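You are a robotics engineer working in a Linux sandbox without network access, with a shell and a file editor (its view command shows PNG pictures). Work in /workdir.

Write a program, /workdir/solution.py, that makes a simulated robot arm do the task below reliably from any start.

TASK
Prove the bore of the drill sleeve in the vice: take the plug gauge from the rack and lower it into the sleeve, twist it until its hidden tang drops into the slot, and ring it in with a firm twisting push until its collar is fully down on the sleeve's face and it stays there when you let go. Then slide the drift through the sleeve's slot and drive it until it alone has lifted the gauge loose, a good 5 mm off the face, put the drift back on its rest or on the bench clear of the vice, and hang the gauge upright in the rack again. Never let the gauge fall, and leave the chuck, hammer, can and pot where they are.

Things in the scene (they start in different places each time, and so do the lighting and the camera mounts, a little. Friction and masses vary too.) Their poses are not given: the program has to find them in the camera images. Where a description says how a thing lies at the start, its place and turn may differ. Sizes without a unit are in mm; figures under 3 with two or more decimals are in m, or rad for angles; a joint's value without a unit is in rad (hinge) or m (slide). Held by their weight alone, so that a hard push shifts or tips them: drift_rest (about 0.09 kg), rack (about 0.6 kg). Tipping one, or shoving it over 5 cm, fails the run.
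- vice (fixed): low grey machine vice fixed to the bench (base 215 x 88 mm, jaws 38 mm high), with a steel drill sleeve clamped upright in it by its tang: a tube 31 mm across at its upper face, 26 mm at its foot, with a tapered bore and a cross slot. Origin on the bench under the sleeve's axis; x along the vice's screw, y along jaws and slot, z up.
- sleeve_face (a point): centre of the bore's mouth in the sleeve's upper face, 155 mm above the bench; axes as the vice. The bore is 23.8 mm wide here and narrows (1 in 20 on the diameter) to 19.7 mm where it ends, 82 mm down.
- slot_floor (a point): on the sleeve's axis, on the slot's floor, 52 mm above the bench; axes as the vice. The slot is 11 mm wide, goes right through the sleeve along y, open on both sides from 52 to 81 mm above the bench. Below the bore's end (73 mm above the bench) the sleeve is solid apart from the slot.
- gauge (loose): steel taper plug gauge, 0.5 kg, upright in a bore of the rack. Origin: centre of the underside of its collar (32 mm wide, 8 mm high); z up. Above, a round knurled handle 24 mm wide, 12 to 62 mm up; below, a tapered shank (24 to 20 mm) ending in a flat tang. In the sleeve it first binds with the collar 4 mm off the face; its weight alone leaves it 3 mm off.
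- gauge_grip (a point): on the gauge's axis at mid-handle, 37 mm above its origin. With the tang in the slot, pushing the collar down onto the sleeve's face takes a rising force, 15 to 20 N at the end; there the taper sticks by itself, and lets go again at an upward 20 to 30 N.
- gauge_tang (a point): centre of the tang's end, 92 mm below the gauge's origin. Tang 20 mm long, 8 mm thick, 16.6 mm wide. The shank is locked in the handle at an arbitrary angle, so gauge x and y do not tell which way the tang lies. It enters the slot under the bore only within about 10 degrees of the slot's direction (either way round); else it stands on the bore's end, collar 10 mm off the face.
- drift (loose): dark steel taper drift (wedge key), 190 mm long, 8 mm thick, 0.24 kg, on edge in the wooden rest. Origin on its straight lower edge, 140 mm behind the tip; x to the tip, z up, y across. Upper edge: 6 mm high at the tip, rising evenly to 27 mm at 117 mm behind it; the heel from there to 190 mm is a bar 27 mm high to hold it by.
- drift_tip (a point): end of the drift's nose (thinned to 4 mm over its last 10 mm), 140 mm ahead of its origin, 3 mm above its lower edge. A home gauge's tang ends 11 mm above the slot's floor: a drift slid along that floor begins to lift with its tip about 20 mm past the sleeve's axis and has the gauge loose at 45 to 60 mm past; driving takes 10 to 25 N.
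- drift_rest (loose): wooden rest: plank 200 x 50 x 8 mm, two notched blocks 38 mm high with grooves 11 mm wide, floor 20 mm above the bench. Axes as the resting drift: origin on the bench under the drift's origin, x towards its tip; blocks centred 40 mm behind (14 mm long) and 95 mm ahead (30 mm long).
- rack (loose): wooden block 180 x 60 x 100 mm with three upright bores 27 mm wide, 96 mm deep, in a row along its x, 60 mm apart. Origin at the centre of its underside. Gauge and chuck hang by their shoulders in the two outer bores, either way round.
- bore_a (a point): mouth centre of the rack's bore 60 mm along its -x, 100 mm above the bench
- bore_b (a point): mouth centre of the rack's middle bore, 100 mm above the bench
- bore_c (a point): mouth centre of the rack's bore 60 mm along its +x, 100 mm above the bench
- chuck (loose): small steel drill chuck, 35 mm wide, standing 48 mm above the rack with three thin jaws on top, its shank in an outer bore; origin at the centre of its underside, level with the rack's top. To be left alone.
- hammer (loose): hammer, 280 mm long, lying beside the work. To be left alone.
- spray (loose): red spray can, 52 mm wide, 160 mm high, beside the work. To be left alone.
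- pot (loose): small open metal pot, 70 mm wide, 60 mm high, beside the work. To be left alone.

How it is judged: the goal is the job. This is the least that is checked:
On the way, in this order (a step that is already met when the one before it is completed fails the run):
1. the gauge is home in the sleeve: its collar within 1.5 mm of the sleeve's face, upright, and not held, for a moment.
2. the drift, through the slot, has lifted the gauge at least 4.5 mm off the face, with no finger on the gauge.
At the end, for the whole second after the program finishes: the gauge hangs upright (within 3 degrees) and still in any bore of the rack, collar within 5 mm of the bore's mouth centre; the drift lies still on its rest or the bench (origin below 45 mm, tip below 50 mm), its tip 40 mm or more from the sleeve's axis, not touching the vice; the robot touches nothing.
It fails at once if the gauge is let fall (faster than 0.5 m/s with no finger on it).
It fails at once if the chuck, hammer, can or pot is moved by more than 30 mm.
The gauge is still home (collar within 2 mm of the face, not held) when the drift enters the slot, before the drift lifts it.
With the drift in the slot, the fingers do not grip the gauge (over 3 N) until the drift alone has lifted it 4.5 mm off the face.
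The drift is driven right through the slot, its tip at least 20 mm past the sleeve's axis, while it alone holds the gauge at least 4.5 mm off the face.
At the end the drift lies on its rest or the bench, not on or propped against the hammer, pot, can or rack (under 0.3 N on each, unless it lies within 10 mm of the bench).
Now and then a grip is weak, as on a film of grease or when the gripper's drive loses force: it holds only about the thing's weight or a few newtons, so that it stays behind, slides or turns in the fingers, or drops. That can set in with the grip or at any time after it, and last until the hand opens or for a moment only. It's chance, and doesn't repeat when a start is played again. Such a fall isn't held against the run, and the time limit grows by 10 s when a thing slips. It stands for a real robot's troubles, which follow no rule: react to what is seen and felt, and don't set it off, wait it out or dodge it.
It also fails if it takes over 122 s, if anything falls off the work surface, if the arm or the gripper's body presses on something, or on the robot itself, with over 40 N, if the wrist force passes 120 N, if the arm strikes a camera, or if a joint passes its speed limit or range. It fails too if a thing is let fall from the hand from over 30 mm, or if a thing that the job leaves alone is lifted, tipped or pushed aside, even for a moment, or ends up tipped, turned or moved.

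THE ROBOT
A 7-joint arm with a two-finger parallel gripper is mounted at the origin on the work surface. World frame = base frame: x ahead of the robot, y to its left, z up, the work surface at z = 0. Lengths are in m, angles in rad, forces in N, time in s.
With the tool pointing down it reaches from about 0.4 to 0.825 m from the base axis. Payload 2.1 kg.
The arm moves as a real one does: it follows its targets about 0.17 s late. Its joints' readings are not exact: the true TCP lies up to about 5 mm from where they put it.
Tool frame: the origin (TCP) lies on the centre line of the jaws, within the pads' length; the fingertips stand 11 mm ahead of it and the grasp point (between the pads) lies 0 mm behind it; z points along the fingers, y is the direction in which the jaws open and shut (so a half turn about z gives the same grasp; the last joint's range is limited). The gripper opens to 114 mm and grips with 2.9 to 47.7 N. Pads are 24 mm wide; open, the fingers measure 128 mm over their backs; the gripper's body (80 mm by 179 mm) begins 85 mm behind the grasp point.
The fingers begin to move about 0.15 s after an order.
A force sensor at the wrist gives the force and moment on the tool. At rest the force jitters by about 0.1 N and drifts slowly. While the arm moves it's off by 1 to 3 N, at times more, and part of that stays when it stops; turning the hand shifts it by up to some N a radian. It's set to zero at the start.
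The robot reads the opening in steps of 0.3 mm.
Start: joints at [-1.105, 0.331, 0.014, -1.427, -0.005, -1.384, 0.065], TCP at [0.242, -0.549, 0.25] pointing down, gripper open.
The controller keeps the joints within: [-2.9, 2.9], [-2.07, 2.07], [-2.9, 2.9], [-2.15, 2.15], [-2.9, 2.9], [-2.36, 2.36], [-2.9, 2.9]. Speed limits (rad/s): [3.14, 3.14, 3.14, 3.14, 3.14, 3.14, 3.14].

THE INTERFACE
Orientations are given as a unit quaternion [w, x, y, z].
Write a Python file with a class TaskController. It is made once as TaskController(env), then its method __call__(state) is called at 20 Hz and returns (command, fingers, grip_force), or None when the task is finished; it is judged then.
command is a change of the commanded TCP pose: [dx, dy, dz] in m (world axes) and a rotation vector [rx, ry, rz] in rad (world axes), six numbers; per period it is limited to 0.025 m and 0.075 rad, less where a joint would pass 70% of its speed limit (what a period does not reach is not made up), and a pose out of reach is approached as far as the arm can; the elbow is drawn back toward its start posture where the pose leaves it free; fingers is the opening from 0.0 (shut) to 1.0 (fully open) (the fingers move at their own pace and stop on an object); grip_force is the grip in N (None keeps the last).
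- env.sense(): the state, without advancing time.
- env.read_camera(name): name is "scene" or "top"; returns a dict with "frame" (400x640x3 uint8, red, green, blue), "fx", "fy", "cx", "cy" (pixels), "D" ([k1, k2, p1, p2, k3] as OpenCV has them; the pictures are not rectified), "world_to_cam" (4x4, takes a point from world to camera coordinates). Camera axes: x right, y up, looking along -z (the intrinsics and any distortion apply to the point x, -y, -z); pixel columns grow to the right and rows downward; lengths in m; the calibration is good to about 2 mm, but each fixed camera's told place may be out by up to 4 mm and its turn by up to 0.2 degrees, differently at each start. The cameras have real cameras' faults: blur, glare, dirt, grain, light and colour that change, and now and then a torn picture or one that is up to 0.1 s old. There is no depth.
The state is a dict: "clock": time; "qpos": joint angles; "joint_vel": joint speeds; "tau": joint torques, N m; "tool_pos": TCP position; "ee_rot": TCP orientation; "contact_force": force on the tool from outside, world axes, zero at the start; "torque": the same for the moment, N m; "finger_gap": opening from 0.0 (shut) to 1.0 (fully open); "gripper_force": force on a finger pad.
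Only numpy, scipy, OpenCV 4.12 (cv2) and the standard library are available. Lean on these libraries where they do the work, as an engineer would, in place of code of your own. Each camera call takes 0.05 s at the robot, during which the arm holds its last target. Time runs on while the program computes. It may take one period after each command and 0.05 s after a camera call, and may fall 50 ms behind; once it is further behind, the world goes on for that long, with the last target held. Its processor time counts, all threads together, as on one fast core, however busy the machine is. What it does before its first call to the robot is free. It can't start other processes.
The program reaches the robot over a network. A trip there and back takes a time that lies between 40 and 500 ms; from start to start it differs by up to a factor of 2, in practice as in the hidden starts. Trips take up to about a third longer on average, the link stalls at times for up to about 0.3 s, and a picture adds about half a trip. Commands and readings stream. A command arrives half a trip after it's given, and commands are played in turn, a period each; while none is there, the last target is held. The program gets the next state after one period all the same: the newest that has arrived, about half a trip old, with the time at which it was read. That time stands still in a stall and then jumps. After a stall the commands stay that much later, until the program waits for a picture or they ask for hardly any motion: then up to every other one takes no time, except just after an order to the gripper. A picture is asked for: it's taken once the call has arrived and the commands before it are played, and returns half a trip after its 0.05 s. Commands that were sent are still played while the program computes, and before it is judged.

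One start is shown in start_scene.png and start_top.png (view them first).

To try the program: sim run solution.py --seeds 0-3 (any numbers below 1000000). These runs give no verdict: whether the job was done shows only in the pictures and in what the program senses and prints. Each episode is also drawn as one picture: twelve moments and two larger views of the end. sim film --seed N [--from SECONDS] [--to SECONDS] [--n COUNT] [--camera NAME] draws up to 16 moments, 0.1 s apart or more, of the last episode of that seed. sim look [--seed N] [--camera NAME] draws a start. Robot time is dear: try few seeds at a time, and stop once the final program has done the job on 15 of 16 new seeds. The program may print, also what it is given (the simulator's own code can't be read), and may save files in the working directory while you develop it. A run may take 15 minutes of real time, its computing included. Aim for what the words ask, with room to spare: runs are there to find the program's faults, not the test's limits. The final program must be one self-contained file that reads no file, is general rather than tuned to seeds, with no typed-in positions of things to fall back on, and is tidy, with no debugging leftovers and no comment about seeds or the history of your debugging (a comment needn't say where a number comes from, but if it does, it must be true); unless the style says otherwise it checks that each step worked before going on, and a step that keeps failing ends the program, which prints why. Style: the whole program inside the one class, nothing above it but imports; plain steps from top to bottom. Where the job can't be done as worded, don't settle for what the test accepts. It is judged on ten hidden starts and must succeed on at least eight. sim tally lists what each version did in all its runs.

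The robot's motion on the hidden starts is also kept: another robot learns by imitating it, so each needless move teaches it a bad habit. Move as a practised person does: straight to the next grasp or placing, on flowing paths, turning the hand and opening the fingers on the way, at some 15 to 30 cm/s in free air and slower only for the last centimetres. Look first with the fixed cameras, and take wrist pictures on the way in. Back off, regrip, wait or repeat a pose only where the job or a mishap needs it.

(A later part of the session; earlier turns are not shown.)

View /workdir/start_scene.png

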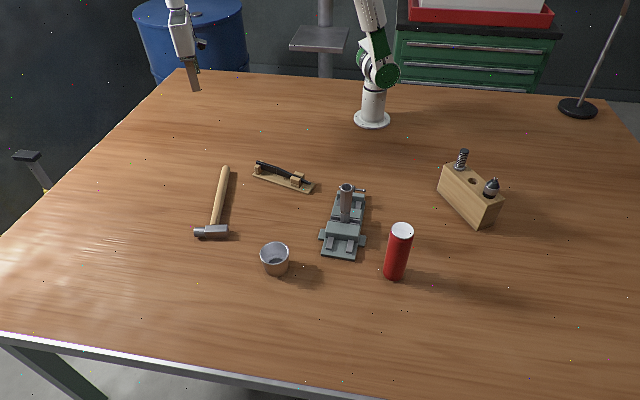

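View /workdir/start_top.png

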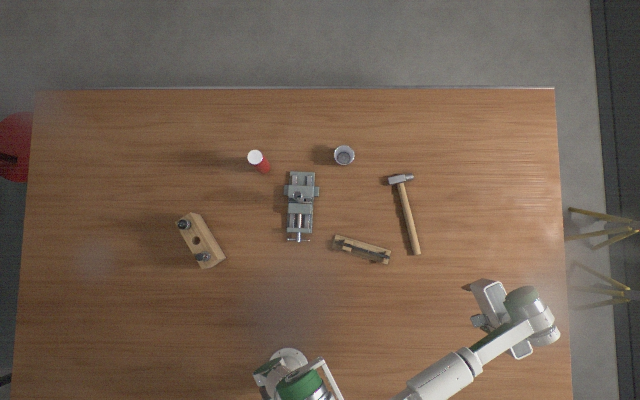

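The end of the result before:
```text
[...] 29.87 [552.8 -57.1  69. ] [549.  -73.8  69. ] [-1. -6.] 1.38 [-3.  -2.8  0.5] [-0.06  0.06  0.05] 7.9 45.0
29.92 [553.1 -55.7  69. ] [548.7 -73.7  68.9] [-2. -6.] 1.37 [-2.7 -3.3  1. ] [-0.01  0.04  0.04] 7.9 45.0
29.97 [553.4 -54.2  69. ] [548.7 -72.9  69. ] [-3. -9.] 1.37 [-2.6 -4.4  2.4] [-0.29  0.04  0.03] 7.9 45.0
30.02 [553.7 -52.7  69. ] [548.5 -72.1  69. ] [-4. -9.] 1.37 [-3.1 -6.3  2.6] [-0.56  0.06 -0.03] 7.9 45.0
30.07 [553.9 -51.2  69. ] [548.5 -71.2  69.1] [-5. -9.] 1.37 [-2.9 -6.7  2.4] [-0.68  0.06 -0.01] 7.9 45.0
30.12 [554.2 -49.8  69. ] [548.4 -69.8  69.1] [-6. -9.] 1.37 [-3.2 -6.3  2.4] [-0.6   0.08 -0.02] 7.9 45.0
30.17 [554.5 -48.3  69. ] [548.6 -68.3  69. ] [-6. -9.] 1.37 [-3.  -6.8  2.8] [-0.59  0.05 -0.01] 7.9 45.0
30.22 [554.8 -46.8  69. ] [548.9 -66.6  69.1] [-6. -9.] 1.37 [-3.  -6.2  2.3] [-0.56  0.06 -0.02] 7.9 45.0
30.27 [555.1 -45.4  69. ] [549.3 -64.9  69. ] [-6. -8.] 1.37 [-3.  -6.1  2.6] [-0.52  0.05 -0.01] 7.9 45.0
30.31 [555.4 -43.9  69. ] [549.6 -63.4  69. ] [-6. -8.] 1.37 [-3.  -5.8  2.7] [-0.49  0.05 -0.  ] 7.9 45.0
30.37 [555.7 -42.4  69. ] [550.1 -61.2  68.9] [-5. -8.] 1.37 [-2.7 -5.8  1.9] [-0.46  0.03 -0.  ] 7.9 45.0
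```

```bash
cd /workdir; cp solution.py v1.py; python3 - <<'E'
s=open('solution.py').read()
a=s.index('    def fit(self');b=s.index('    def edge_maps')
s=s[:a]+'''    def fit(self, cam, model, pose, free=(0, 1, 3), slide=4):
        """Pulls the model's edges onto the picture's; returns the pose and the share of edges that match.

        The whole outline is first slid by up to `slide` pixels, then each edge point seeks its own edge.
        """
        pose, free = np.array(pose, float), list(free)
        points, directions = self.visible_edges(model, (cam["eye"] - pose[:3]) @ self.spin(pose[3]), 0.004)
        scales = np.array([0.003, 0.003, 0.003, 0.03])[free]

        def pixels(values, along=0.0):
            pose[free] = values
            return self.project(cam, (points + along * directions) @ self.spin(pose[3]).T + pose[:3])

        def contrast(offsets):
            places = (start[:, None] + offsets).astype(np.float32)
            return np.linalg.norm(sum(cv2.remap(gradient, places, None, cv2.INTER_CUBIC) * normals[:, k, None, None]
                                      for k, gradient in enumerate(cam["gradients"])), axis=2)

        def misses(values):
            return ((pixels(values) - start) * normals).sum(1) - found

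        for reach in (0, 2, 1.5, 1.5):
            start = pixels(pose[free])
            normals = (pixels(pose[free], 1e-3) - start)[:, ::-1] * [1, -1]
            lengths = np.linalg.norm(normals, axis=1)
            normals /= lengths[:, None]
            weights = lengths / lengths.max()
            if reach == 0:
                shifts = np.array(list(itertools.product(np.arange(-slide, slide + 0.1, 0.7), repeat=2)))
                strength = contrast(shifts)
                found = normals @ shifts[(weights @ (strength / (strength + 0.06))).argmax()]
            else:
                steps = np.arange(-reach, reach + 0.01, 0.25)
                strength = contrast(normals[:, None] * steps[:, None])
                left, middle, right = strength[:, :-2], strength[:, 1:-1], strength[:, 2:]
                peaks = middle * (middle > left) * (middle >= right) * np.exp(-0.85 * (steps[1:-1] / reach) ** 2)
                best = np.arange(len(peaks)), peaks.argmax(1)
                vertex = (left - right)[best] / ((left - 2 * middle + right)[best] - 1e-9)
                found = steps[1:-1][best[1]] + 0.125 * vertex.clip(-1, 1)
                weights = weights * peaks[best] ** 2 / (peaks[best] ** 2 + 0.04 ** 2)
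            values = least_squares(lambda values: np.sqrt(weights) * misses(values), pose[free],
                                   loss="cauchy", f_scale=0.4, x_scale=scales, ftol=1e-4).x
            match = (weights * np.exp(-2 * misses(values) ** 2)).sum() * lengths.max() / lengths.sum()
        return pose, match

'''+s[b:]
s=s.replace(", reach=(1.5, 1.5))\n                 for cam",", slide=0)\n                 for cam").replace("reach=(5, 3, 2, 1.5)","slide=7")
open('solution.py','w').write(s)
E
cat > a3.py <<'E'
from an import *
from vis import cone
for s in (7,1,17,4,8,9,11):
    L,N,sc=get(s); sv=[a for i,a in N if a[0]=='survey'][0]; v,rest,rack=sv[1][1],sv[2][1],sv[3][1]
    o=[]
    for m in ([cone(0,24,24,62,62.1)],[cone(0,22.5,22.5,61.4,61.5)],t.gauge_model):
      for free in ((2,),(1,2)):
        r=[t.fit(c,m,v+[0,0,.159,0],free,3.5) for c in (sc[2],sc[3],sc[0])]
        o.append('%5.1f %5.1f (%.2f %.2f|%.2f)'%(r[0][0][2]*1e3-155,r[1][0][2]*1e3-155,r[0][1],r[1][1],r[2][1]))
    b=rack+np.r_[.06*t.heading(rack[3]),.1,0]
    print(s,*o[:6:1],sep='  '); print('     rack',[round(t.fit(c,t.gauge_model,b,(0,1),3.5)[1],2) for c in (sc[0],sc[-1],sc[2],sc[3])])
    L,N,P=pickle.load(open('logs/s%s.pkl'%s,'rb')); V=np.array([l[0]['joint_vel'] for l in L]); k=np.unravel_index(np.abs(V).argmax(),V.shape); print('     vmax',V[k],k[1],L[k[0]][0]['clock'])
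E
python3 a3.py; python3 t6.py | cut -c1-260
```

```text
7   -2.5   7.1 (0.69 0.58|0.16)   -2.6   7.3 (0.70 0.61|0.17)   -0.9   7.4 (0.72 0.70|0.18)   -0.9   7.3 (0.73 0.73|0.19)   -1.8   7.2 (0.67 0.67|0.26)   -1.8   7.0 (0.67 0.67|0.28)
     rack [np.float64(0.65), np.float64(0.6), np.float64(0.21), np.float64(0.18)]
     vmax -1.8110917945785998 6 17.2583
1   -0.9   7.1 (0.62 0.64|0.08)   -1.0   7.0 (0.67 0.65|0.11)   -1.0   6.8 (0.82 0.80|0.09)   -1.1   6.9 (0.83 0.83|0.12)   -1.2   6.9 (0.62 0.60|0.30)   -1.2   6.9 (0.62 0.64|0.31)
     rack [np.float64(0.66), np.float64(0.6), np.float64(0.24), np.float64(0.3)]
     vmax -1.5302985666847986 6 21.4667
17   -2.0   5.3 (0.74 0.69|0.04)   -2.3   5.7 (0.73 0.72|0.07)   -1.0   6.8 (0.77 0.73|0.04)   -0.9   6.7 (0.77 0.77|0.09)   -1.7   6.0 (0.64 0.66|0.26)   -1.9   6.0 (0.67 0.66|0.28)
     rack [np.float64(0.67), np.float64(0.66), np.float64(0.22), np.float64(0.21)]
     vmax -1.7397468186146785 6 21.025
4   -1.7   7.1 (0.73 0.73|0.19)   -2.0   7.2 (0.75 0.74|0.38)   -1.0   8.0 (0.78 0.81|0.20)   -0.9   8.0 (0.82 0.82|0.35)   -1.8   7.6 (0.73 0.68|0.27)   -1.9   7.6 (0.73 0.68|0.26)
     rack [np.float64(0.65), np.float64(0.43), np.float64(0.39), np.float64(0.43)]
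     vmax -1.3771167281380372 6 19.325
8   -3.4   5.9 (0.77 0.57|0.14)   -3.6   5.7 (0.78 0.60|0.15)   -3.0   7.2 (0.76 0.69|0.13)   -3.1   7.2 (0.76 0.69|0.17)   -3.5   5.6 (0.68 0.67|0.28)   -3.4   5.6 (0.68 0.67|0.28)
     rack [np.float64(0.7), np.float64(0.62), np.float64(0.35), np.float64(0.35)]
     vmax -1.8087001509338494 6 19.65
9   -4.8   4.8 (0.74 0.69|0.18)   -4.7   4.6 (0.74 0.75|0.21)   -0.9   5.8 (0.69 0.68|0.17)   -0.2   5.3 (0.69 0.67|0.21)   -2.2   4.6 (0.60 0.64|0.37)   -2.3   4.3 (0.61 0.72|0.39)
     rack [np.float64(0.67), np.float64(0.53), np.float64(0.28), np.float64(0.28)]
     vmax -1.8168224203114574 6 18.075
11   -1.4   4.3 (0.66 0.65|0.15)   -1.3   4.4 (0.65 0.65|0.18)   -1.3   5.6 (0.76 0.76|0.16)   -1.3   5.6 (0.78 0.76|0.21)   -2.1   4.5 (0.62 0.60|0.30)   -1.9   4.1 (0.63 0.60|0.31)
     rack [np.float64(0.68), np.float64(0.63), np.float64(0.23), np.float64(0.21)]
     vmax -1.8388455467099658 6 17.175
0 3.5s ('vice', [0.68, 0.65, 0.46, 0.5]) ('drif', [0.7, 0.65, 0.61, 0.5]) ('rack', [0.6, 0.6, 0.22, 0.39]) ('pot', [0.72, 0.75, 0.43, 0.46]) ('can', [0.58, 0.61, 0.34, 0.45]) [ 636.2 -312.2    0.    97.6] [533.8 190.8] [ 737.3 -209.9] [738.1  86.3]
1 2.0s ('vice', [0.7, 0.77, 0.52, 0.47]) ('drif', [0.75, 0.72, 0.67, 0.49]) ('rack', [0.68, 0.65, 0.67, 0.65]) ('pot', [0.72, 0.77, 0.4, 0.35]) ('can', [0.57, 0.65, 0.41, 0.28]) [ 506.  -269.5    0.    91.6] [609.8 207.2] [ 717.8 -202.7] [736.5 143.3]
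2 1.6s ('vice', [0.73, 0.71, 0.51, 0.44]) ('drif', [0.65, 0.63, 0.57, 0.43]) ('rack', [0.59, 0.59, 0.44, 0.59]) ('pot', [0.75, 0.71, 0.5, 0.24]) ('can', [0.65, 0.65, 0.41, 0.22]) [ 440.8 -344.9    0.    54.9] [639.  219.5] [ 693.  -175.7] [667.1  73.3]
3 1.6s ('vice', [0.68, 0.74, 0.49, 0.45]) ('drif', [0.71, 0.74, 0.62, 0.49]) ('rack', [0.65, 0.64, 0.28, 0.24]) ('pot', [0.72, 0.69, 0.42, 0.46]) ('can', [0.63, 0.66, 0.39, 0.36]) [ 571.3 -372.2    0.    80.3] [553.5 215.6] [ 717.8 -250.9] [670.8  79.2]
4 1.5s ('vice', [0.7, 0.66, 0.5, 0.47]) ('drif', [0.58, 0.74, 0.46, 0.32]) ('rack', [0.68, 0.53, 0.28, 0.38]) ('pot', [0.79, 0.69, 0.39, 0.42]) ('can', [0.64, 0.7, 0.44, 0.38]) [ 638.9 -186.7    0.    87.7] [555.8 170.5] [ 729.6 -205.9] [663.6 126. ]
5 1.8s ('vice', [0.67, 0.7, 0.47, 0.49]) ('drif', [0.74, 0.63, 0.64, 0.49]) ('rack', [0.65, 0.63, 0.22, 0.41]) ('pot', [0.78, 0.68, 0.44, 0.47]) ('can', [0.57, 0.68, 0.41, 0.39]) [ 473.1 -276.     0.    69.9] [413.1 216.7] [ 670.5 -186.3] [706.9 114.8]
6 1.6s ('vice', [0.72, 0.66, 0.53, 0.52]) ('drif', [0.69, 0.62, 0.61, 0.43]) ('rack', [0.64, 0.61, 0.33, 0.35]) ('pot', [0.71, 0.75, 0.43, 0.51]) ('can', [0.58, 0.61, 0.41, 0.44]) [ 630.9 -256.1    0.    93.4] [424.  155.4] [ 710.5 -182.5] [673.4 118.5]
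7 1.6s ('vice', [0.71, 0.74, 0.46, 0.46]) ('drif', [0.74, 0.71, 0.66, 0.38]) ('rack', [0.64, 0.63, 0.64, 0.63]) ('pot', [0.75, 0.72, 0.42, 0.36]) ('can', [0.62, 0.61, 0.38, 0.21]) [ 457.5 -225.4    0.    94.7] [492.4 300.5] [ 686.3 -223.5] [724.6 100.3]
8 1.7s ('vice', [0.69, 0.67, 0.51, 0.44]) ('drif', [0.69, 0.67, 0.61, 0.36]) ('rack', [0.63, 0.56, 0.29, 0.25]) ('pot', [0.74, 0.76, 0.43, 0.4]) ('can', [0.82, 0.65, 0.37, 0.35]) [ 552.9 -219.8    0.    87.9] [691.9 112.4] [ 696.2 -192.7] [682.  -32.9]
9 1.9s ('vice', [0.7, 0.76, 0.56, 0.49]) ('drif', [0.73, 0.67, 0.67, 0.45]) ('rack', [0.59, 0.53, 0.3, 0.28]) ('pot', [0.76, 0.7, 0.43, 0.44]) ('can', [0.66, 0.63, 0.4, 0.36]) [ 607.5 -310.3    0.   104.8] [627.5 174.9] [ 708.3 -215. ] [709.8  67.8]
10 1.7s ('vice', [0.72, 0.7, 0.5, 0.43]) ('drif', [0.76, 0.71, 0.68, 0.43]) ('rack', [0.62, 0.65, 0.33, 0.25]) ('pot', [0.75, 0.77, 0.45, 0.44]) ('can', [0.62, 0.64, 0.38, 0.27]) [ 418.3 -354.1    0.    95.4] [403.2 237.8] [ 711.1 -220.3] [690.3 100.6]
11 1.7s ('vice', [0.68, 0.71, 0.46, 0.43]) ('drif', [0.58, 0.64, 0.52, 0.39]) ('rack', [0.61, 0.61, 0.31, 0.2]) ('pot', [0.76, 0.71, 0.4, 0.4]) ('can', [0.66, 0.62, 0.34, 0.23]) [ 428.6 -356.4    0.    58.6] [485.8 302.4] [ 691.9 -224.8] [716.7 103.8]
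12 1.6s ('vice', [0.72, 0.71, 0.53, 0.45]) ('drif', [0.72, 0.63, 0.64, 0.42]) ('rack', [0.61, 0.62, 0.22, 0.24]) ('pot', [0.75, 0.68, 0.38, 0.44]) ('can', [0.64, 0.65, 0.43, 0.33]) [ 564.1 -261.4    0.    84.6] [373.7 279.5] [ 706.9 -220.9] [732.1 121.9]
13 1.7s ('vice', [0.67, 0.73, 0.46, 0.46]) ('drif', [0.71, 0.72, 0.64, 0.48]) ('rack', [0.62, 0.62, 0.33, 0.3]) ('pot', [0.71, 0.7, 0.4, 0.39]) ('can', [0.67, 0.59, 0.47, 0.27]) [ 504.7 -140.8    0.    91.5] [622.4 224.2] [ 711.3 -211.6] [718. 160.]
14 1.5s ('vice', [0.73, 0.69, 0.5, 0.53]) ('drif', [0.73, 0.67, 0.63, 0.55]) ('rack', [0.62, 0.61, 0.33, 0.41]) ('pot', [0.8, 0.73, 0.39, 0.48]) ('can', [0.62, 0.66, 0.36, 0.46]) [ 500.2 -372.7    0.    82.8] [528.3 355.4] [ 645.8 -208.7] [706.2 136.6]
15 1.3s ('vice', [0.7, 0.71, 0.45, 0.42]) ('drif', [0.68, 0.62, 0.59, 0.42]) ('rack', [0.66, 0.6, 0.21, 0.22]) ('pot', [0.71, 0.69, 0.4, 0.33]) ('can', [0.63, 0.62, 0.36, 0.22]) [ 624.1 -325.5    0.    89.4] [448.9 153.4] [ 717.4 -267.8] [703.6 119.6]
16 1.9s ('vice', [0.71, 0.69, 0.53, 0.46]) ('drif', [0.71, 0.63, 0.62, 0.4]) ('rack', [0.61, 0.54, 0.3, 0.2]) ('pot', [0.77, 0.72, 0.43, 0.32]) ('can', [0.53, 0.6, 0.43, 0.25]) [ 541.1 -232.4    0.   113.6] [616.8 308.8] [ 674.6 -210.1] [669.3  65.4]
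17 1.9s ('vice', [0.72, 0.7, 0.5, 0.44]) ('drif', [0.73, 0.68, 0.67, 0.45]) ('rack', [0.61, 0.59, 0.25, 0.23]) ('pot', [0.71, 0.75, 0.43, 0.44]) ('can', [0.6, 0.63, 0.41, 0.33]) [ 452.5 -247.4    0.    95.9] [334.6 255.4] [ 653.3 -235. ] [668.2  83.5]
18 1.7s ('vice', [0.72, 0.64, 0.55, 0.42]) ('drif', [0.76, 0.71, 0.69, 0.48]) ('rack', [0.66, 0.66, 0.53, 0.66]) ('pot', [0.78, 0.78, 0.38, 0.28]) ('can', [0.59, 0.62, 0.4, 0.35]) [ 479.  -329.1    0.    76.1] [490.8 329.6] [ 669.3 -176.3] [738.  125.1]
19 1.6s ('vice', [0.69, 0.69, 0.48, 0.49]) ('drif', [0.7, 0.72, 0.65, 0.49]) ('rack', [0.61, 0.65, 0.27, 0.29]) ('pot', [0.79, 0.71, 0.4, 0.34]) ('can', [0.6, 0.64, 0.37, 0.38]) [ 552.3 -269.     0.    92.3] [472.1 263.2] [ 650.1 -192.7] [714.5  83.1]
```

```bash
cd /workdir; python3 - <<'E'
import pickle,numpy as np
np.set_printoptions(suppress=True,precision=2,linewidth=200)
for s in (7,11):
  L,N,P=pickle.load(open('logs/s%d.pkl'%s,'rb')); V=np.array([l[0]['joint_vel'] for l in L]);t=np.array([l[0]['clock'] for l in L]);Q=np.array([l[0]['qpos'] for l in L])
  print(np.abs(V).max(0),t[np.abs(V).argmax(0)])
  for i in np.where((t>16.5)&(t<17.7))[0]: print('%.2f'%t[i],V[i],'%.3f'%Q[i,6],'%.2f'%L[i][0]['torque'][2],'%.2f'%L[i][1][3])
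E
```

```text
[0.48 0.35 0.23 0.46 0.26 0.44 1.81] [ 4.52  5.47  5.97  2.48 19.26 36.96 17.26]
16.51 [-0.02 -0.01  0.04 -0.01 -0.05  0.01  0.02] 1.727 -0.01 -1.35
16.56 [ 0.   -0.   -0.02 -0.    0.03  0.01 -0.01] 1.727 -0.01 -1.30
16.61 [-0.   -0.    0.01 -0.   -0.01  0.   -0.03] 1.727 -0.06 -1.24
16.66 [-0.02 -0.    0.01 -0.    0.02  0.01 -0.12] 1.723 -0.12 -1.19
16.71 [-0.03  0.    0.03  0.   -0.01 -0.   -0.22] 1.714 -0.16 -1.13
16.76 [-0.04 -0.    0.04  0.   -0.01 -0.01 -0.32] 1.701 -0.18 -1.08
16.81 [-0.05 -0.    0.06  0.   -0.03 -0.01 -0.41] 1.682 -0.18 -1.02
16.86 [-0.06 -0.01  0.07 -0.01 -0.02 -0.01 -0.49] 1.660 -0.20 -0.97
16.91 [-0.08 -0.02  0.09 -0.02 -0.02  0.01 -0.57] 1.633 -0.27 -0.91
16.96 [-0.09 -0.02  0.11 -0.02 -0.03  0.   -0.66] 1.602 -0.42 -0.86
17.01 [-0.11 -0.02  0.12 -0.02 -0.02  0.   -0.73] 1.567 -0.62 -0.87
17.06 [-0.12 -0.02  0.13 -0.02 -0.01  0.01 -0.85] 1.527 -0.89 -0.88
17.11 [-0.12 -0.02  0.13 -0.03 -0.02  0.01 -0.77] 1.480 -0.95 -0.89
17.16 [-0.12 -0.02  0.14 -0.02 -0.03  0.01 -0.73] 1.425 -0.76 -0.91
17.21 [-0.13 -0.02  0.15 -0.02 -0.04  0.01 -0.67] 1.376 -0.75 -0.92
17.26 [-0.12 -0.02  0.14 -0.04 -0.09  0.04 -1.81] 1.325 -0.94 -0.93
17.31 [-0.11 -0.02  0.14 -0.04 -0.09  0.04 -1.76] 1.271 -0.87 -0.94
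17.36 [-0.14 -0.02  0.14 -0.03 -0.03  0.04 -1.21] 1.219 -0.89 -0.96
17.41 [-0.11 -0.02  0.13 -0.03 -0.06  0.02 -0.7 ] 1.165 -0.79 -0.97
17.46 [-0.08 -0.01  0.1  -0.02 -0.04  0.02 -0.81] 1.112 -0.56 -0.98
17.51 [-0.03 -0.01  0.04 -0.01 -0.01  0.01 -0.29] 1.084 -0.79 -0.99
17.56 [ 0.   -0.   -0.   -0.01 -0.    0.01 -0.11] 1.067 -0.68 -1.01
17.61 [ 0.   -0.   -0.01 -0.    0.    0.01 -0.01] 1.065 -0.76 -1.02
17.66 [ 0.03 -0.   -0.03 -0.    0.01  0.01  0.05] 1.065 -0.71 -1.03
[0.49 0.36 0.21 0.46 0.2  0.42 1.84] [ 4.47  2.52  5.92  2.42 31.72 37.17 17.18]
16.52 [-0.05 -0.    0.07 -0.   -0.03 -0.01 -0.34] 1.224 -0.14 -0.83
16.57 [-0.06 -0.01  0.08 -0.01 -0.04 -0.   -0.43] 1.205 -0.15 -0.78
16.62 [-0.07 -0.01  0.1  -0.02 -0.05 -0.   -0.51] 1.186 -0.16 -0.72
16.68 [-0.08 -0.02  0.12 -0.02 -0.06 -0.   -0.64] 1.152 -0.15 -0.67
16.73 [-0.1  -0.02  0.15 -0.03 -0.07  0.   -0.77] 1.117 -0.16 -0.61
16.77 [-0.11 -0.02  0.16 -0.03 -0.07 -0.   -0.86] 1.083 -0.16 -0.56
16.82 [-0.12 -0.03  0.17 -0.03 -0.08  0.   -0.94] 1.030 -0.16 -0.50
16.87 [-0.12 -0.03  0.18 -0.03 -0.08  0.   -0.97] 0.990 -0.15 -0.45
16.93 [-0.12 -0.03  0.18 -0.03 -0.08  0.   -0.89] 0.936 -0.34 -0.39
16.98 [-0.13 -0.03  0.17 -0.04 -0.07  0.01 -0.86] 0.891 -0.61 -0.34
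17.02 [-0.13 -0.02  0.17 -0.03 -0.07  0.01 -0.73] 0.842 -0.73 -0.35
17.07 [-0.12 -0.02  0.17 -0.04 -0.08  0.03 -1.33] 0.799 -0.72 -0.36
17.12 [-0.12 -0.02  0.16 -0.03 -0.07  0.03 -1.04] 0.748 -0.74 -0.37
17.18 [-0.11 -0.02  0.16 -0.03 -0.09  0.05 -1.84] 0.688 -0.89 -0.39
17.23 [-0.12 -0.02  0.16 -0.03 -0.07  0.01 -0.64] 0.637 -0.81 -0.40
17.27 [-0.12 -0.02  0.16 -0.03 -0.07  0.03 -0.8 ] 0.582 -0.67 -0.41
17.32 [-0.09 -0.01  0.12 -0.02 -0.03  0.01 -0.46] 0.540 -0.79 -0.42
17.37 [-0.03 -0.    0.03 -0.01 -0.01  0.05 -1.28] 0.517 -0.78 -0.44
17.43 [ 0.01 -0.   -0.   -0.   -0.01  0.01 -0.07] 0.504 -0.76 -0.45
17.48 [ 0.02 -0.   -0.04 -0.    0.02  0.01 -0.  ] 0.502 -0.79 -0.46
17.52 [ 0.05 -0.   -0.07 -0.    0.02  0.02  0.06] 0.503 -0.70 -0.47
17.57 [ 0.06  0.   -0.08 -0.    0.02  0.02  0.1 ] 0.506 -0.58 -0.49
17.62 [ 0.07  0.01 -0.09  0.01  0.02  0.01  0.14] 0.512 -0.45 -0.50
17.68 [ 0.06  0.   -0.08  0.    0.03  0.02  0.17] 0.522 -0.34 -0.51
```

```bash
cd /workdir; python3 - <<'E'
s=open('solution.py').read()
vision=s[s.index('    # ------------------------------------------------------------------ seeing'):s.index('    def gauge_height')]
vision=vision.replace('''        self.gauge_model = gauge(0, 0)
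''','''        self.gauge_model = gauge(0, 0)
        self.handle_top_model = [cone((22.5, 22.5), (60.5, 60.6))]
''').replace('''        self.can_model = [cone((52, 52), (0, 160))]
''','''        self.can_model = [cone((52, 52), (0, 160))]
        self.hand_model = [rounded_box(23.3, 89.3, 8, (104, 186)), rounded_box(19.3, 85.3, 4, (186, 186.1)),
                           cone((44, 44), (186, 306))]
''').replace('''        def gauge(x, z):''','''        def rounded_box(half_x, half_y, r, zs):
            return solid([(sx * (half_x - r + r * np.cos(a)), sy * (half_y - r + r * np.sin(a)), z)
                          for sx, sy, z in itertools.product((1, -1), (1, -1), zs)
                          for a in np.linspace(0, np.pi / 2, 4)])

        def gauge(x, z):''')
vision=vision.replace('''        return np.array([above[0], aslant[0]])
''','''        if min(above[1], aslant[1]) < 0.35 or np.linalg.norm((above[0] - aslant[0])[:2]) > 0.02:
            raise self.Failed(f"the {name} is not to be seen")
        return np.array([above[0], aslant[0]])
''')
head='''import itertools
from collections import deque
from types import SimpleNamespace

import cv2
import numpy as np
from scipy.optimize import least_squares
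from scipy.spatial import ConvexHull
from scipy.spatial.transform import Rotation


class TaskController:
    """Rings the plug gauge into the sleeve, drifts it out again and puts both tools away.

    The job is a generator that yields one command per period. A hand pose is
    [x, y, z, yaw, pitch], a thing's pose [x, y, z, yaw]; the shape models are in mm.
    """

    DT = 0.05
    START = (0.242, -0.549, 0.25)     # the TCP's commanded place at the start
    FAST, NEAR, FEEL = 0.25, 0.11, 0.025
    FULL_GAP, GAUGE_GAP, DRIFT_GAP = 0.114, 0.056, 0.036
    FIRM_GRIP, TWIST_GRIP = 45.0, 32.0
    SENSOR = 0.213                    # the force sensor above the TCP
    TRIES = 4

    RACK_TOP, FACE, SLOT_FLOOR, GROOVE_FLOOR, POT_TOP = 0.100, 0.155, 0.052, 0.020, 0.060
    GAUGE_WEIGHT, TANG = 4.9, 0.092
    GAUGE_HOLD = 0.028                # the TCP above the collar's underside
    DRIFT_HOLD = 0.017                # the TCP above the drift's lower edge
    DRIFT_REACH = 0.122               # the drift's tip ahead of the TCP, held near its balance point
    WEDGE = 21 / 117

    class Failed(Exception):
        pass

    def __init__(self, env):
        cv2.setNumThreads(1)
        self.env = env
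        self.states = deque(maxlen=16)
        self.gap, self.grip = self.FULL_GAP, self.FIRM_GRIP
        self.held_width = None
        self.make_models()
        self.steps = self.job()

    def __call__(self, state):
        if not self.states:
            self.hand = np.array([*self.START, self.yaw_of(state), 0.0])
        self.states.append(state)
        try:
            return next(self.steps, None)
        except self.Failed as why:
            print(f"Stopped at {state['clock']:.1f} s: {why}.")
            return None

    def note(self, *a):
        pass

    # ------------------------------------------------------------------ the job

    def job(self):
        self.look_around()
        yield from self.move_gauge(self.sleeve)
        yield from self.ring_in()
        for _ in range(self.TRIES):
            yield from self.grip_drift()
            home = self.gauge_height(lambda height: height < 0.0022)
            if home >= 0.0022:
                print("The gauge did not stay home; ringing it in again.")
                yield from self.let_go(self.DRIFT_GAP)
                yield from self.ring_in()
                continue
            lifted, slip = yield from self.drive_drift(home)
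            yield from self.return_drift(slip)
            if lifted:
                break
            print("The drift did not lift the gauge; taking a new grip.")
        else:
            raise self.Failed("the gauge could not be rung in and drifted loose")
        yield from self.move_gauge(self.bore)
        yield from self.hang_gauge()
        print("Done: the gauge was rung in, drifted loose and hung up again.")

    def look_around(self):
        for attempt in range(3):
            try:
                return self.survey()
            except self.Failed:
                if attempt == 2:
                    raise

    def survey(self):
        """Finds the things in both fixed cameras and averages the two views."""
        top, scene = self.picture("top"), self.picture("scene")
        views = top, scene, self.edge_maps(top)
        yaws = np.radians(np.arange(0, 360, 7.5))
        vice = self.find("vice", self.vice_model, yaws, views)
        rest = self.find("drift", self.rest_model + self.drift_model, yaws, views, tries=8)
        rack = self.find("rack", self.rack_model, yaws[:24], views)
        self.pot = self.find("pot", self.pot_model, yaws[:1], views, tries=5).mean(0)
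        self.can = self.find("can", self.can_model, yaws[:1], views, tries=5).mean(0)
        # Gauge and chuck hang either way round: turn the rack's x towards the gauge.
        ways = [[self.fit(cam, self.loaded_rack_model, pose + [0, 0, 0, half_turn], slide=0)
                 for cam, pose in zip((top, scene), rack)] for half_turn in (0, np.pi)]
        rack = np.array([pose for pose, _ in max(ways, key=lambda fits: fits[0][1] + fits[1][1])])
        bore = np.array([pose[:2] + 0.06 * self.heading(pose[3]) for pose in rack])

        self.vice, self.rest, self.rack = vice.mean(0), rest.mean(0), rack.mean(0)
        self.rest_in_scene = rest[1]
        self.bore = SimpleNamespace(xy=bore.mean(0), z=self.RACK_TOP, in_top=bore[0], in_scene=bore[1])
        self.sleeve = SimpleNamespace(xy=self.vice[:2].copy(), z=self.FACE, in_scene=vice[1, :2])
        self.gauge_in, self.hand_sighted = self.bore, False
        self.note('survey', vice, rest, rack, self.pot, self.can)
        self.plan_lane()

    def plan_lane(self):
        """Drives from the rest's side, with the heel raised if the pot or the can is in the hand's way."""
        rest_yaw = self.wrap(self.rest[3])
        self.lane_yaw = rest_yaw + self.wrap(2 * (self.vice[3] + np.pi / 2 - rest_yaw)) / 2
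        self.slope = 0.0
        along, across = (self.can[:2] - self.vice[:2]) @ self.spin(self.lane_yaw)[:2, :2]
        if -0.27 < along < 0 and abs(across) < 0.045:
            raise self.Failed("the can stands in the drift's way")
        if -0.27 < along < 0 and abs(across) < 0.125:
            self.slope = 0.12
        along, across = (self.pot[:2] - self.vice[:2]) @ self.spin(self.lane_yaw)[:2, :2]
        if -0.27 < along < 0 and abs(across) < 0.06:
            run = max(-along - 0.048, 0.01)     # from the pot's near rim to the sleeve
            self.slope = np.clip((self.POT_TOP + 0.008 - self.SLOT_FLOOR) / run, self.slope, 0.17)

    # ------------------------------------------------------------------ the gauge

    def move_gauge(self, target):
        """Brings the gauge into the target's bore; it is still held unless it slipped in there."""
        for _ in range(self.TRIES):
            yield from self.grip_gauge()
            if (yield from self.carry_gauge(target)):
                self.gauge_in = target
                return
            print("The gauge slipped from the fingers; looking for it.")
            self.gap, self.held_width = self.GAUGE_GAP, None
            yield from self.move([(*self.hand[:2], max(self.hand[2], self.gauge_in.z + 0.13, self.FACE + 0.11),
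                                   *self.hand[3:], self.FAST)])
            self.gauge_in = self.find_gauge()
            if self.gauge_in is target:
                return
        raise self.Failed("the gauge keeps slipping from the fingers")

    def grip_gauge(self):
        """Closes along the rack's length, the way the rack is steadiest."""
        place = self.gauge_in
        yaw = self.hand[3]
        if place is self.bore or np.linalg.norm(self.hand[:2] - place.xy) > 0.03:
            bearing = np.arctan2(place.xy[1], place.xy[0])
            yaw += self.wrap(2 * (self.rack[3] + np.pi / 2 - yaw)) / 2
            yaw = np.clip(yaw, bearing - 2.6, bearing + 2.6)
        z = place.z + self.GAUGE_HOLD + (0.003 if place is self.sleeve else 0)
        yield from self.reach(place.xy, z, yaw, self.GAUGE_GAP)
        if not self.hand_sighted:
            yield from self.sight_hand()
        self.free = self.wrench() - [0, 0, self.GAUGE_WEIGHT, 0, 0, 0]
        self.gap = 0.0
        yield from self.confirm_grip("gauge", 0.024)
        self.note('gripped', self.wrench() - self.free, self.sensed() - self.hand[:3])

    def sight_hand(self):
        """Sees the hand astride the gauge from above, which ties the arm's readings to the pictures."""
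        yield from self.pause(0.1)
        for _ in range(3):
            cam = self.picture("top")
            state = self.env.sense()
            seen, match = self.fit(cam, self.hand_model, [*state["tool_pos"], self.yaw_of(state)], slide=5)
            self.note('sight', match, seen[:3] - state["tool_pos"], state["tool_pos"] - self.hand[:3])
            if match > 0.35:
                break
        else:
            raise self.Failed("the hand is not to be seen over the rack")
        shift = self.bore.in_top + state["tool_pos"][:2] - seen[:2] - self.bore.xy
        self.bore.xy += shift
        self.sleeve.xy += shift
        self.hand_sighted = True
        self.note('shift', shift, self.sleeve.xy.copy())
        yield from self.move([(*self.bore.xy, *self.hand[2:], 0.04)], smooth=0.15)

    def carry_gauge(self, target):
        """Lifts the gauge, carries it over and feels it into the target; False if it left the fingers."""
        x, y, z, yaw, _ = self.hand
        hang = self.TANG + self.GAUGE_HOLD
        high = self.FACE + hang + 0.04
        short = self.toward(target.xy, (x, y), 0.035)
        if (yield from self.move([(x, y, z + 0.008, yaw, 0, 0.035), (x, y, z + self.TANG + 0.015, yaw, 0, 0.14),
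                                  (x, y, max(high, z + self.TANG + 0.04), yaw, 0, 0.2),
                                  (*short, high, yaw, 0, self.FAST),
                                  (*target.xy, target.z + hang + 0.03, yaw, 0, 0.14),
                                  (*target.xy, target.z + hang + 0.012, yaw, 0, 0.07)], stop=self.hand_empty)):
            return False
        self.note('hover', self.wrench() - self.free, self.sensed(), self.hand.copy())

        # Tang and shoulder pass the mouth slowly. If one lands on the rim, hop round the aim.
        past_mouth = target.z + hang - 0.034
        end = target.z + self.GAUGE_HOLD + (0.016 if target is self.sleeve else 0.006)
        hops = [(0.0025, 0), (0.005, 0), (0.003, 1.6), (0.003, -1.6), (0.003, 3.1)]
        hops += [(0.006, angle) for angle in (0.9, -0.9, 1.8, -1.8, 2.7, -2.7)]
        inward = None
        while True:
            xy = self.hand[:2]
            stopped = yield from self.move([(*xy, past_mouth, yaw, 0, self.FEEL), (*xy, end, yaw, 0, 0.07)],
                                           smooth=0.2, give_way=True,
                                           stop=lambda: self.load() > 5 or self.hand_empty())
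            rim = self.sensed()[2]
            if self.hand_empty():
                return False
            if not stopped or rim < past_mouth + 0.005:
                return True
            before = self.wrench(slice(0, 6))
            yield from self.move([(*xy, rim - 0.003, yaw, 0, 0.1)], smooth=0.1)
            yield from self.pause(0.4)
            self.note('rim', rim - target.z - hang, self.sensed()[2] - rim, self.wrench(slice(-8, None)) - before)
            if self.sensed()[2] < rim - 0.0025:
                continue
            if not hops:
                raise self.Failed("the gauge does not find the bore's mouth")
            if inward is None:      # away from the point of contact, which the moments give
                fx, fy, _, mx, my, _ = self.wrench(slice(-8, None)) - before
                lever = self.SENSOR + rim - target.z
                inward = np.arctan2(lever * fy - mx, lever * fx + my)
                self.note('inward', inward)
            radius, angle = hops.pop(0)
            aim = target.xy + radius * self.heading(inward + angle)
            yield from self.move([(*xy, rim + 0.004, yaw, 0, 0.04), (*aim, rim + 0.006, yaw, 0, 0.02)], smooth=0.2)
            yield from self.pause(0.3)

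    def ring_in(self):
        """Twists the tang into the slot, pushes the gauge home and lets go."""
        for _ in range(self.TRIES):
            if self.held_width is None:
                yield from self.grip_gauge()
            track = []
            home = (yield from self.twist_to_slot(track)) and (yield from self.push_home(track))
            if home:
                self.place_sleeve(np.array(track))
            x, y, z = self.sensed()
            yield from self.move([(x, y, z, *self.hand[3:], 0.08)], smooth=0.1)
            yield from self.let_go(self.GAUGE_GAP)
            if home:
                return
            print("The gauge slipped in the fingers; taking a new grip.")
        raise self.Failed("the gauge cannot be rung in")

    def twist_to_slot(self, track):
        """Turns the gauge under a light press until the tang meets the slot's wall."""
        self.grip = self.TWIST_GRIP
        for _ in range(100):
            if self.load() > 5 or self.grip_weak():
                break
            yield self.press(10)
        self.note('stand', self.sensed(), self.wrench() - self.free)
        yield self.command([*self.hand[:2], max(self.hand[2], self.sensed()[2] - 0.004), *self.hand[3:]])
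        bearing = np.arctan2(self.sleeve.xy[1], self.sleeve.xy[0])
        way, first_yaw, rate = (1 if self.hand[3] < bearing else -1), self.hand[3], 0.0
        while -way * (self.wrench() - self.free)[5] < 0.28:
            if self.grip_weak() or abs(self.hand[3] - first_yaw) > 3.9 or way * (self.hand[3] - bearing) > 2.7:
                return False
            dropped = self.sensed()[2] < self.FACE + self.GAUGE_HOLD + 0.0035
            rate += np.clip((0.45 if dropped else 0.95) - rate, -0.25, 0.15)
            yield self.press(12, way * rate)
            track.append((self.yaw_of(self.states[-1]), *self.sensed()[:2]))
        self.note('caught', self.sensed(), self.hand[3] - first_yaw)
        self.twist_way = way
        return True

    def push_home(self, track):
        """A firm push, twisting back within the slot's play so that the tang does not drag on its wall."""
        self.grip, firm = self.FIRM_GRIP, 0
        for n in range(100):
            if self.grip_weak():
                break
            yield self.press(36, -self.twist_way * 0.22 * (n < 22))
            track.append((self.yaw_of(self.states[-1]), *self.sensed()[:2]))
            firm += self.load() > 30
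            if firm > 3 and n >= 22:
                self.note('home', self.sensed(), self.wrench() - self.free)
                return True
        return False

    def place_sleeve(self, track):
        """The sleeve's axis lay midway between the pads at every angle of the twist."""
        across = np.column_stack([-np.sin(track[:, 0]), np.cos(track[:, 0])])
        miss = (across * (track[:, 1:] - self.sleeve.xy)).sum(1)
        self.sleeve.xy += np.linalg.solve(across.T @ across + 0.03 * len(track) * np.eye(2), across.T @ miss)
        self.note('axis', self.sleeve.xy.copy(), self.sleeve.xy - self.vice[:2])

    def press(self, force, turn=0.0):
        """One period of pressing down with about this force while turning and giving way sideways."""
        down = np.clip(0.0014 * (force - self.load()), 0, 0.016)
        return self.command(self.hand + np.array([*self.yield_speed(), -down, turn, 0]) * self.DT)

    def hang_gauge(self):
        if self.held_width is not None:
            for _ in range(120):
                if self.load() > 3 or self.hand_empty():
                    break
                yield self.press(7)
            else:
                raise self.Failed("the gauge does not come to rest in the rack")
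            self.note('hung', self.sensed(), self.wrench() - self.free)
            yield self.command([*self.hand[:2], self.sensed()[2], *self.hand[3:]])
            yield from self.let_go(self.GAUGE_GAP)
            yield from self.move([(*self.hand[:2], self.hand[2] + 0.11, *self.hand[3:], 0.2)])
        if self.find_gauge() is not self.bore:
            raise self.Failed("the gauge is not in the rack")

    # ------------------------------------------------------------------ the drift

    def grip_drift(self):
        yaw = self.wrap(self.rest[3])
        arm_offset = self.sleeve.xy - self.vice[:2]
        place = self.rest[:2] + arm_offset + (0.140 - self.DRIFT_REACH) * self.heading(yaw)
        yield from self.reach(place, self.GROOVE_FLOOR + self.DRIFT_HOLD, yaw, self.DRIFT_GAP)
        self.gap = 0.0
        yield from self.confirm_grip("drift", 0.008)
        self.free, self.drift_pick = self.wrench(), self.hand.copy()

    def lane(self, tip, lift=0.0, side=0.0):
        """The hand's pose with the drift on the slot's floor and its tip this far past the sleeve's axis."""
        cos, sin = np.cos(self.slope), np.sin(self.slope)
        along = tip - self.DRIFT_REACH * cos + self.DRIFT_HOLD * sin
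        overhang = max(0, tip - 0.013)          # past the floor's far edge
        z = self.SLOT_FLOOR + lift + (self.DRIFT_REACH - overhang) * sin + self.DRIFT_HOLD * cos
        return (*(self.sleeve.xy + self.spin(self.lane_yaw)[:2, :2] @ [along, side]), z, self.lane_yaw, self.slope)

    def tip(self, hand_xy):
        """How far past the sleeve's axis the drift's tip is with the hand there."""
        return (hand_xy - self.lane(0)[:2]) @ self.heading(self.lane_yaw)

    def drive_drift(self, home):
        """Returns whether the gauge was lifted, and how far the drift slid back in the fingers."""
        x, y, z, yaw, _ = self.hand
        self.in_lane = False
        if (yield from self.move([(x, y, z + 0.008, yaw, 0, 0.03), (x, y, z + 0.025, yaw, 0, 0.08),
                                  (x, y, z + 0.065, yaw, 0, 0.16), (*self.lane(-0.06, 0.028), 0.22),
                                  (*self.lane(-0.042, 0.0025), 0.09), (*self.lane(-0.028, 0.0025), 0.05)],
                                 stop=self.grip_weak)):
            return False, 0.0
        self.in_lane = True

        # The nose has to pass between the slot's walls, and between its floor and the tang.
        goal = 0.067 - 0.021 * self.slope / self.WEDGE
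        for lift, side in ((0.0025, 0), (0.0055, 0), (-0.0005, 0), (0.0025, 0.0035), (0.0025, -0.0035), (0.009, 0)):
            if np.linalg.norm(self.hand[:3] - self.lane(-0.028, lift, side)[:3]) > 0.001:
                yield from self.move([(*self.lane(-0.028, lift, side), 0.04)], smooth=0.2)
                yield from self.pause(0.4)
            free = self.wrench()

            def blocked():
                thrust = (free - self.wrench())[:2] @ self.heading(self.lane_yaw)
                return thrust > 6 and self.tip(self.sensed()[:2]) < 0.008

            if not (yield from self.move([(*self.lane(0.003, lift, side), 0.028),
                                          (*self.lane(0.016, lift - 0.0025, side), 0.03),
                                          (*self.lane(goal, lift - 0.0025, side), 0.035)],
                                         smooth=0.2, stop=lambda: blocked() or self.grip_weak())):
                break
            self.note('blocked', self.tip(self.sensed()[:2]), self.wrench() - free)
            if self.grip_weak():
                break
        else:
            return False, 0.0
        yield from self.pause(0.25)
        lift = self.gauge_height(lambda height: height - home > 0.0055) - home
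        self.note('lift', lift, self.tip(self.env.sense()["tool_pos"][:2]), goal)
        if lift > 0.0055:
            return True, 0.0
        return False, max(0, self.tip(self.hand[:2]) - (goal - 0.047) - max(lift, 0) / self.WEDGE)

    def return_drift(self, slip):
        """Draws the drift out and sets it back in the grooves, feeling for them if it lands on the blocks."""
        x, y, z, yaw, _ = self.drift_pick
        place = np.array([x, y]) + slip * self.heading(yaw)
        path = []
        if self.in_lane:
            rest, match = self.fit(self.scene, self.rest_model, self.rest_in_scene, slide=3)
            self.note('rest', match, rest - self.rest_in_scene)
            if match > 0.45:
                place += (rest - self.rest_in_scene)[:2]
            path = [(*self.lane(min(0.013, self.tip(self.hand[:2]))), 0.09), (*self.lane(-0.04, 0.002), 0.11),
                    (*self.lane(-0.06, 0.032), 0.15)]
        if np.linalg.norm(self.hand[:2] - place) > 0.01:
            path.append((*place, z + 0.06, yaw, 0, 0.22))
        for side in (0, -0.0025, 0.0025, -0.005, 0.005, -0.0075, 0.0075):
            aim = place + side * self.heading(yaw + np.pi / 2)
            if self.hand[2] > z + 0.016 or side:
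                yield from self.move(path + [(*aim, z + 0.026, yaw, 0, 0.07)], stop=self.hand_empty)
            path = []
            if side:
                yield from self.pause(0.2)
            if self.hand_empty():
                print("The drift slipped from the fingers.")
                break
            stopped = yield from self.move([(*aim, z + 0.004, yaw, 0, self.FEEL), (*aim, z - 0.002, yaw, 0, 0.02)],
                                           smooth=0.15, stop=lambda: self.load() > 3)
            self.note('driftdown', stopped, self.sensed() - (*aim, z), self.wrench() - self.free)
            if not stopped or self.sensed()[2] < z + 0.011:
                break
            path = [(*aim, z + 0.024, yaw, 0, 0.08)]
        else:
            raise self.Failed("the drift does not go back into its rest")
        yield from self.let_go(self.DRIFT_GAP)

    # ------------------------------------------------------------------ moving and feeling

    def command(self, pose):
        pose = np.array(pose, float)
        old, new = (Rotation.from_euler("xyz", [np.pi, p[4], p[3]]) for p in (self.hand, pose))
        change = np.r_[pose[:3] - self.hand[:3], (new * old.inv()).as_rotvec()]
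        self.hand = pose
        return change, self.gap / self.FULL_GAP, self.grip

    def move(self, waypoints, smooth=0.55, stop=None, gap=None, give_way=False):
        """Flows through (x, y, z, yaw, pitch, speed) waypoints; returns True if stop() cut it short."""
        poses, times = [self.hand], [0.0]
        for *pose, speed in waypoints:
            change = np.array(pose) - poses[-1]
            seconds = max(np.linalg.norm(change[:3]) / speed, np.linalg.norm(change[3:]) / 1.3, 1e-3)
            poses.append(np.array(pose))
            times.append(times[-1] + seconds)
        window = np.hanning(round(smooth / self.DT) + 2)[1:-1]
        ticks = np.arange(2 - len(window), np.ceil(times[-1] / self.DT) + len(window)) * self.DT
        path = np.column_stack([np.interp(ticks, times, column) for column in np.transpose(poses)])
        radius = np.hypot(path[:, 0], path[:, 1])
        path[:, :2] *= np.maximum(1, min(0.44, radius[0], radius[-1]) / radius)[:, None]    # keeps off the base
        path = np.column_stack([np.convolve(column, window / window.sum(), "valid") for column in path.T])
        given = np.zeros(5)
        for n, pose in enumerate(path):
            if stop and stop():
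                return True
            if gap and n >= len(path) / 2:
                self.gap = gap
            if give_way:
                given[:2] += self.yield_speed() * self.DT
            yield self.command(pose + given)
        return False

    def reach(self, place, z, yaw, gap):
        """Takes the empty hand over whatever stands in between and down astride a thing."""
        here, over = self.hand[:2], max(z + 0.075, 0.13)
        if np.linalg.norm(here - place) < 0.03:
            path = [(*place, self.hand[2], yaw, 0, self.NEAR)]
        else:
            if place is not self.sleeve.xy and np.linalg.norm(here - self.sleeve.xy) < 0.03:
                clear = self.FACE + 0.095
                turned = self.hand[3] + np.clip(yaw - self.hand[3], -0.35, 0.35)
                path = [(*here, clear, *self.hand[3:], 0.2),
                        (*self.toward(here, place, 0.07), clear, turned, 0, self.FAST)]
            else:
                over = max(over, self.FACE + 0.06)
                path = [(*here, max(self.hand[2], 0.11), *self.hand[3:], 0.2),
                        (*self.toward(place, here, 0.07), over, yaw, 0, self.FAST)]
            path.append((*place, over, yaw, 0, self.FAST))
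        path += [(*place, min(z + 0.035, path[-1][2]), yaw, 0, 0.16), (*place, z, yaw, 0, self.NEAR)]
        free = self.wrench(slice(-1, None))[2]
        if (yield from self.move(path, gap=gap, stop=lambda: self.wrench()[2] - min(free, 0) > 45)):
            raise self.Failed("the open hand ran into something")

    def pause(self, seconds):
        for _ in range(round(seconds / self.DT)):
            yield self.command(self.hand)

    def confirm_grip(self, name, width):
        """Waits for the closing fingers to stop, and checks that they hold a thing of this width."""
        self.grip = self.FIRM_GRIP
        for _ in range(40):
            yield self.command(self.hand)
            state = self.states[-1]
            if state["gripper_force"] > 5 and self.sensed_gap() < width + 0.002:
                break
        if abs(self.sensed_gap() - width) > 0.003:
            raise self.Failed(f"the {name} is not between the fingers")
        self.held_width = width

    def let_go(self, gap):
        self.gap, self.held_width = gap, None
        yield from self.pause(0.25)

    def hand_empty(self):
        return self.sensed_gap() < self.held_width - 0.004

    def grip_weak(self):
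        return self.hand_empty() or all(s["gripper_force"] < 20 for s in list(self.states)[-4:])

    def sensed(self):
        return np.array(self.states[-1]["tool_pos"])

    def sensed_gap(self):
        return self.states[-1]["finger_gap"] * self.FULL_GAP

    def wrench(self, span=slice(-3, None)):
        """Force and moment at the wrist, averaged over some of the latest states."""
        return np.mean([np.r_[s["contact_force"], s["torque"]] for s in list(self.states)[span]], axis=0)

    def load(self):
        """The upward force on the thing held."""
        return self.wrench()[2] - self.free[2]

    def yield_speed(self):
        """Gives way to a sideways force, taken from the moments, which drift less than the forces."""
        _, _, _, mx, my, _ = self.wrench() - self.free
        return np.clip(0.0005 * np.array([-my, mx]) / (self.SENSOR + self.GAUGE_HOLD), -0.005, 0.005)

    @staticmethod
    def yaw_of(state):
        return Rotation.from_quat(state["ee_rot"], scalar_first=True).as_euler("xyz")[2]

    @staticmethod
    def toward(start, end, distance):
        span = np.subtract(end, start)
        return start + span * min(1, distance / max(np.linalg.norm(span), 1e-6))

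    @staticmethod
    def wrap(angle):
        return (angle + np.pi) % (2 * np.pi) - np.pi

    @staticmethod
    def heading(angle):
        return np.array([np.cos(angle), np.sin(angle)])

    @staticmethod
    def spin(angle):
        cos, sin = np.cos(angle), np.sin(angle)
        return np.array([[cos, -sin, 0], [sin, cos, 0], [0, 0, 1]])

'''
tail='''    def gauge_height(self, expected):
        """The collar's height above the sleeve's face; a doubtful reading is checked on two more pictures."""
        heights = []
        for _ in range(3):
            self.scene = self.picture("scene")
            pose, match = self.fit(self.scene, self.handle_top_model, [*self.sleeve.in_scene, self.FACE + 0.004, 0],
                                   free=(2,), slide=3.5)
            heights.append(pose[2] - self.FACE)
            self.note('height', heights[-1], match)
            if match > 0.45 and expected(heights[-1]):
                return heights[-1]
        return np.median(heights)

    def find_gauge(self):
        """The bore in which the gauge is seen."""
        for _ in range(3):
            cam = self.picture("scene")
            matches = [self.fit(cam, self.gauge_model, [*place.in_scene, place.z + 0.002, 0], free=(1, 2))[1]
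                       for place in (self.bore, self.sleeve)]
            self.note('where', np.array(matches))
            if max(matches) > 0.46:
                return (self.bore, self.sleeve)[np.argmax(matches)]
        raise self.Failed("the gauge is neither in the rack nor in the sleeve")
'''
vision=vision.replace("def find(self, name, model, yaws, maps, top, scene, tries=3):","def find(self, name, model, yaws, views, tries=3):").replace("x, y, planes = maps","top, scene, (x, y, planes) = views")
open('solution.py','w').write(head+vision+tail)
E
./go.sh 16 4 11 | grep -v -e '1 run' -e printed
```

```text
seed 16: ran (49.81 s, 3.06 s of it while the program computed)
  peaks (forces smoothed over 0.04 s; joint_speed as a share of its limit): {'wrist_N': 33.45, 'joint_speed': 0.45}
    8.6 sight 0.6166 [-0.0044 -0.0014  0.    ] [-0.0009 -0.0001 -0.0007]
    8.6 shift [-0.0002 -0.0006] [ 0.4858 -0.0119]
    9.7 gripped [-0.0192  0.1744  4.7234  0.0374 -0.0879 -0.0013] [ 0.0001 -0.     -0.0007]
    13.3 hover [-0.3983 -0.1771 -0.4274 -0.0568  0.0254 -0.005 ] [ 0.4858 -0.0104  0.2958] [ 0.4858 -0.0119  0.287  -1.2283  0.    ]
    17.0 stand [ 0.4863 -0.0127  0.1907] [ 0.2217 -1.2126  6.0591 -0.2415 -0.1067  0.0028]
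    20.3 caught [ 0.4867 -0.0127  0.1828] 2.62
    21.5 home [ 0.4869 -0.0118  0.1804] [-7.2495  4.396  36.3713  0.4418  1.5837  0.0448]
    21.5 axis [ 0.4866 -0.0128] [ 0.0006 -0.0015]
    25.2 height -0.0017 0.7557
    31.3 height 0.0068 0.6175
    31.3 lift 0.0085 0.0674 0.067
    31.3 rest 0.7086 [-0.0004  0.0003  0.     -0.0004]
    35.7 driftdown False [-0.0002 -0.0001  0.0036] [-0.1279  0.127  -2.5011  0.0011 -0.0359 -0.014 ]
    39.3 gripped [ 0.5195 -0.8405  4.8397 -0.027  -0.0737  0.0103] [-0.0001 -0.     -0.0008]
    42.9 hover [ 0.3294 -0.6996 -0.859  -0.0089 -0.0108 -0.0026] [0.6157 0.3055 0.2517] [0.6167 0.308  0.232  1.9133 0.    ]
    46.5 hung [0.6167 0.3076 0.1318] [-0.0466 -0.7986  3.466   0.0136  0.0511  0.0007]
    47.8 where [0.5706 0.2879]
    Done: the gauge was rung in, drifted loose and hung up again.
seed 16 drawn, picture: /workdir/pics/film_30_16.png
seed 4: ran (49.8 s, 2.95 s of it while the program computed)
  peaks (forces smoothed over 0.04 s; joint_speed as a share of its limit): {'wrist_N': 34.41, 'joint_speed': 0.43}
    8.1 sight 0.5685 [-0.0003  0.0004  0.    ] [-0.0009 -0.0002 -0.0009]
    8.1 shift [ 0.0027 -0.0009] [0.4746 0.0745]
    9.6 gripped [ 0.9173  0.0168  3.9949 -0.0365 -0.1849  0.0029] [ 0.0004 -0.0003 -0.0005]
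    12.3 hover [-0.2792  0.4997  0.3436 -0.0199  0.0302 -0.0042] [0.4754 0.0753 0.2965] [ 0.4746  0.0745  0.287  -1.8421  0.    ]
    16.0 stand [0.4766 0.0734 0.1916] [ 3.4701 -0.4834  6.9471 -0.1857 -0.8951 -0.0036]
    19.4 caught [0.4772 0.0729 0.185 ] 2.7425
    20.6 home [0.4779 0.0739 0.1812] [-4.5785 -0.677  35.7463 -0.1168  1.31   -0.0575]
    20.6 axis [0.477  0.0731] [ 0.005  -0.0023]
    24.6 height -0.0001 0.7956
    31.4 height 0.0076 0.7956
    31.4 lift 0.0076 0.0677 0.067
    31.4 rest 0.7241 [-0.0032  0.0004  0.     -0.007 ]
    36.5 driftdown False [-0.0002 -0.0001  0.0048] [-0.0046 -0.4589 -2.4792 -0.066  -0.0173 -0.0074]
    40.3 gripped [ 0.1605  0.2895  4.968  -0.0297 -0.1069  0.0101] [ 0.0001 -0.0003 -0.0007]
    43.0 hover [-0.0678  0.3589  0.0257  0.0067 -0.0375  0.0009] [0.5575 0.1697 0.2422] [0.5583 0.1697 0.232  1.2995 0.    ]
    46.6 hung [0.5583 0.1695 0.1311] [-0.5986  0.4371  3.2753  0.0259  0.0082  0.0062]
    48.0 where [0.6595 0.2663]
    Done: the gauge was rung in, drifted loose and hung up again.
seed 4 drawn, picture: /workdir/pics/film_31_4.png
seed 11: ran (49.98 s, 2.48 s of it while the program computed)
  peaks (forces smoothed over 0.04 s; joint_speed as a share of its limit): {'wrist_N': 35.84, 'joint_speed': 0.49}
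    7.9 sight 0.5197 [-0.0045  0.0017  0.    ] [-0.0011 -0.0006 -0.001 ]
    7.9 shift [0.0033 0.0005] [ 0.6557 -0.0061]
    9.1 gripped [ 0.719   0.6015  3.8496  0.0909 -0.1851  0.0003] [ 0.0005 -0.0002 -0.0004]
    12.7 hover [-0.0901 -0.0806 -0.455  -0.0422 -0.049   0.0004] [ 0.6569 -0.0052  0.2959] [ 0.6557 -0.0061  0.287  -1.1895  0.    ]
    16.9 stand [ 0.6563 -0.0069  0.1831] [ 0.4079 -0.0336  5.0255 -0.2068 -0.136   0.0017]
    18.2 caught [ 0.6564 -0.0069  0.1829] 0.54
    19.4 home [ 0.6568 -0.0073  0.1825] [-8.1147  2.1267 36.3364  0.2794  1.9195  0.0252]
    19.4 axis [ 0.6561 -0.0065] [0.0037 0.0001]
    23.8 height -0.0006 0.8366
    30.5 height 0.0064 0.7454
    30.5 lift 0.007 0.068 0.067
    30.5 rest 0.6554 [-0.0012  0.0005  0.     -0.0051]
    35.5 driftdown False [-0.0002 -0.0001  0.0035] [-0.127  -0.3738 -2.6439  0.0011  0.0449 -0.0018]
    39.6 gripped [ 0.5564 -0.0823  5.4383  0.0402 -0.1705 -0.0018] [ 0.0001  0.0003 -0.0011]
    43.2 hover [-0.2499 -0.1118 -0.4193  0.0327 -0.0118  0.0023] [0.4893 0.302  0.2387] [0.4891 0.3029 0.232  1.9521 0.    ]
    46.9 hung [0.4891 0.3028 0.1294] [-0.4618 -0.0735  3.494   0.0571  0.0331  0.0076]
    48.2 where [0.6746 0.3146]
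    Done: the gauge was rung in, drifted loose and hung up again.
seed 11 drawn, picture: /workdir/pics/film_32_11.png
```

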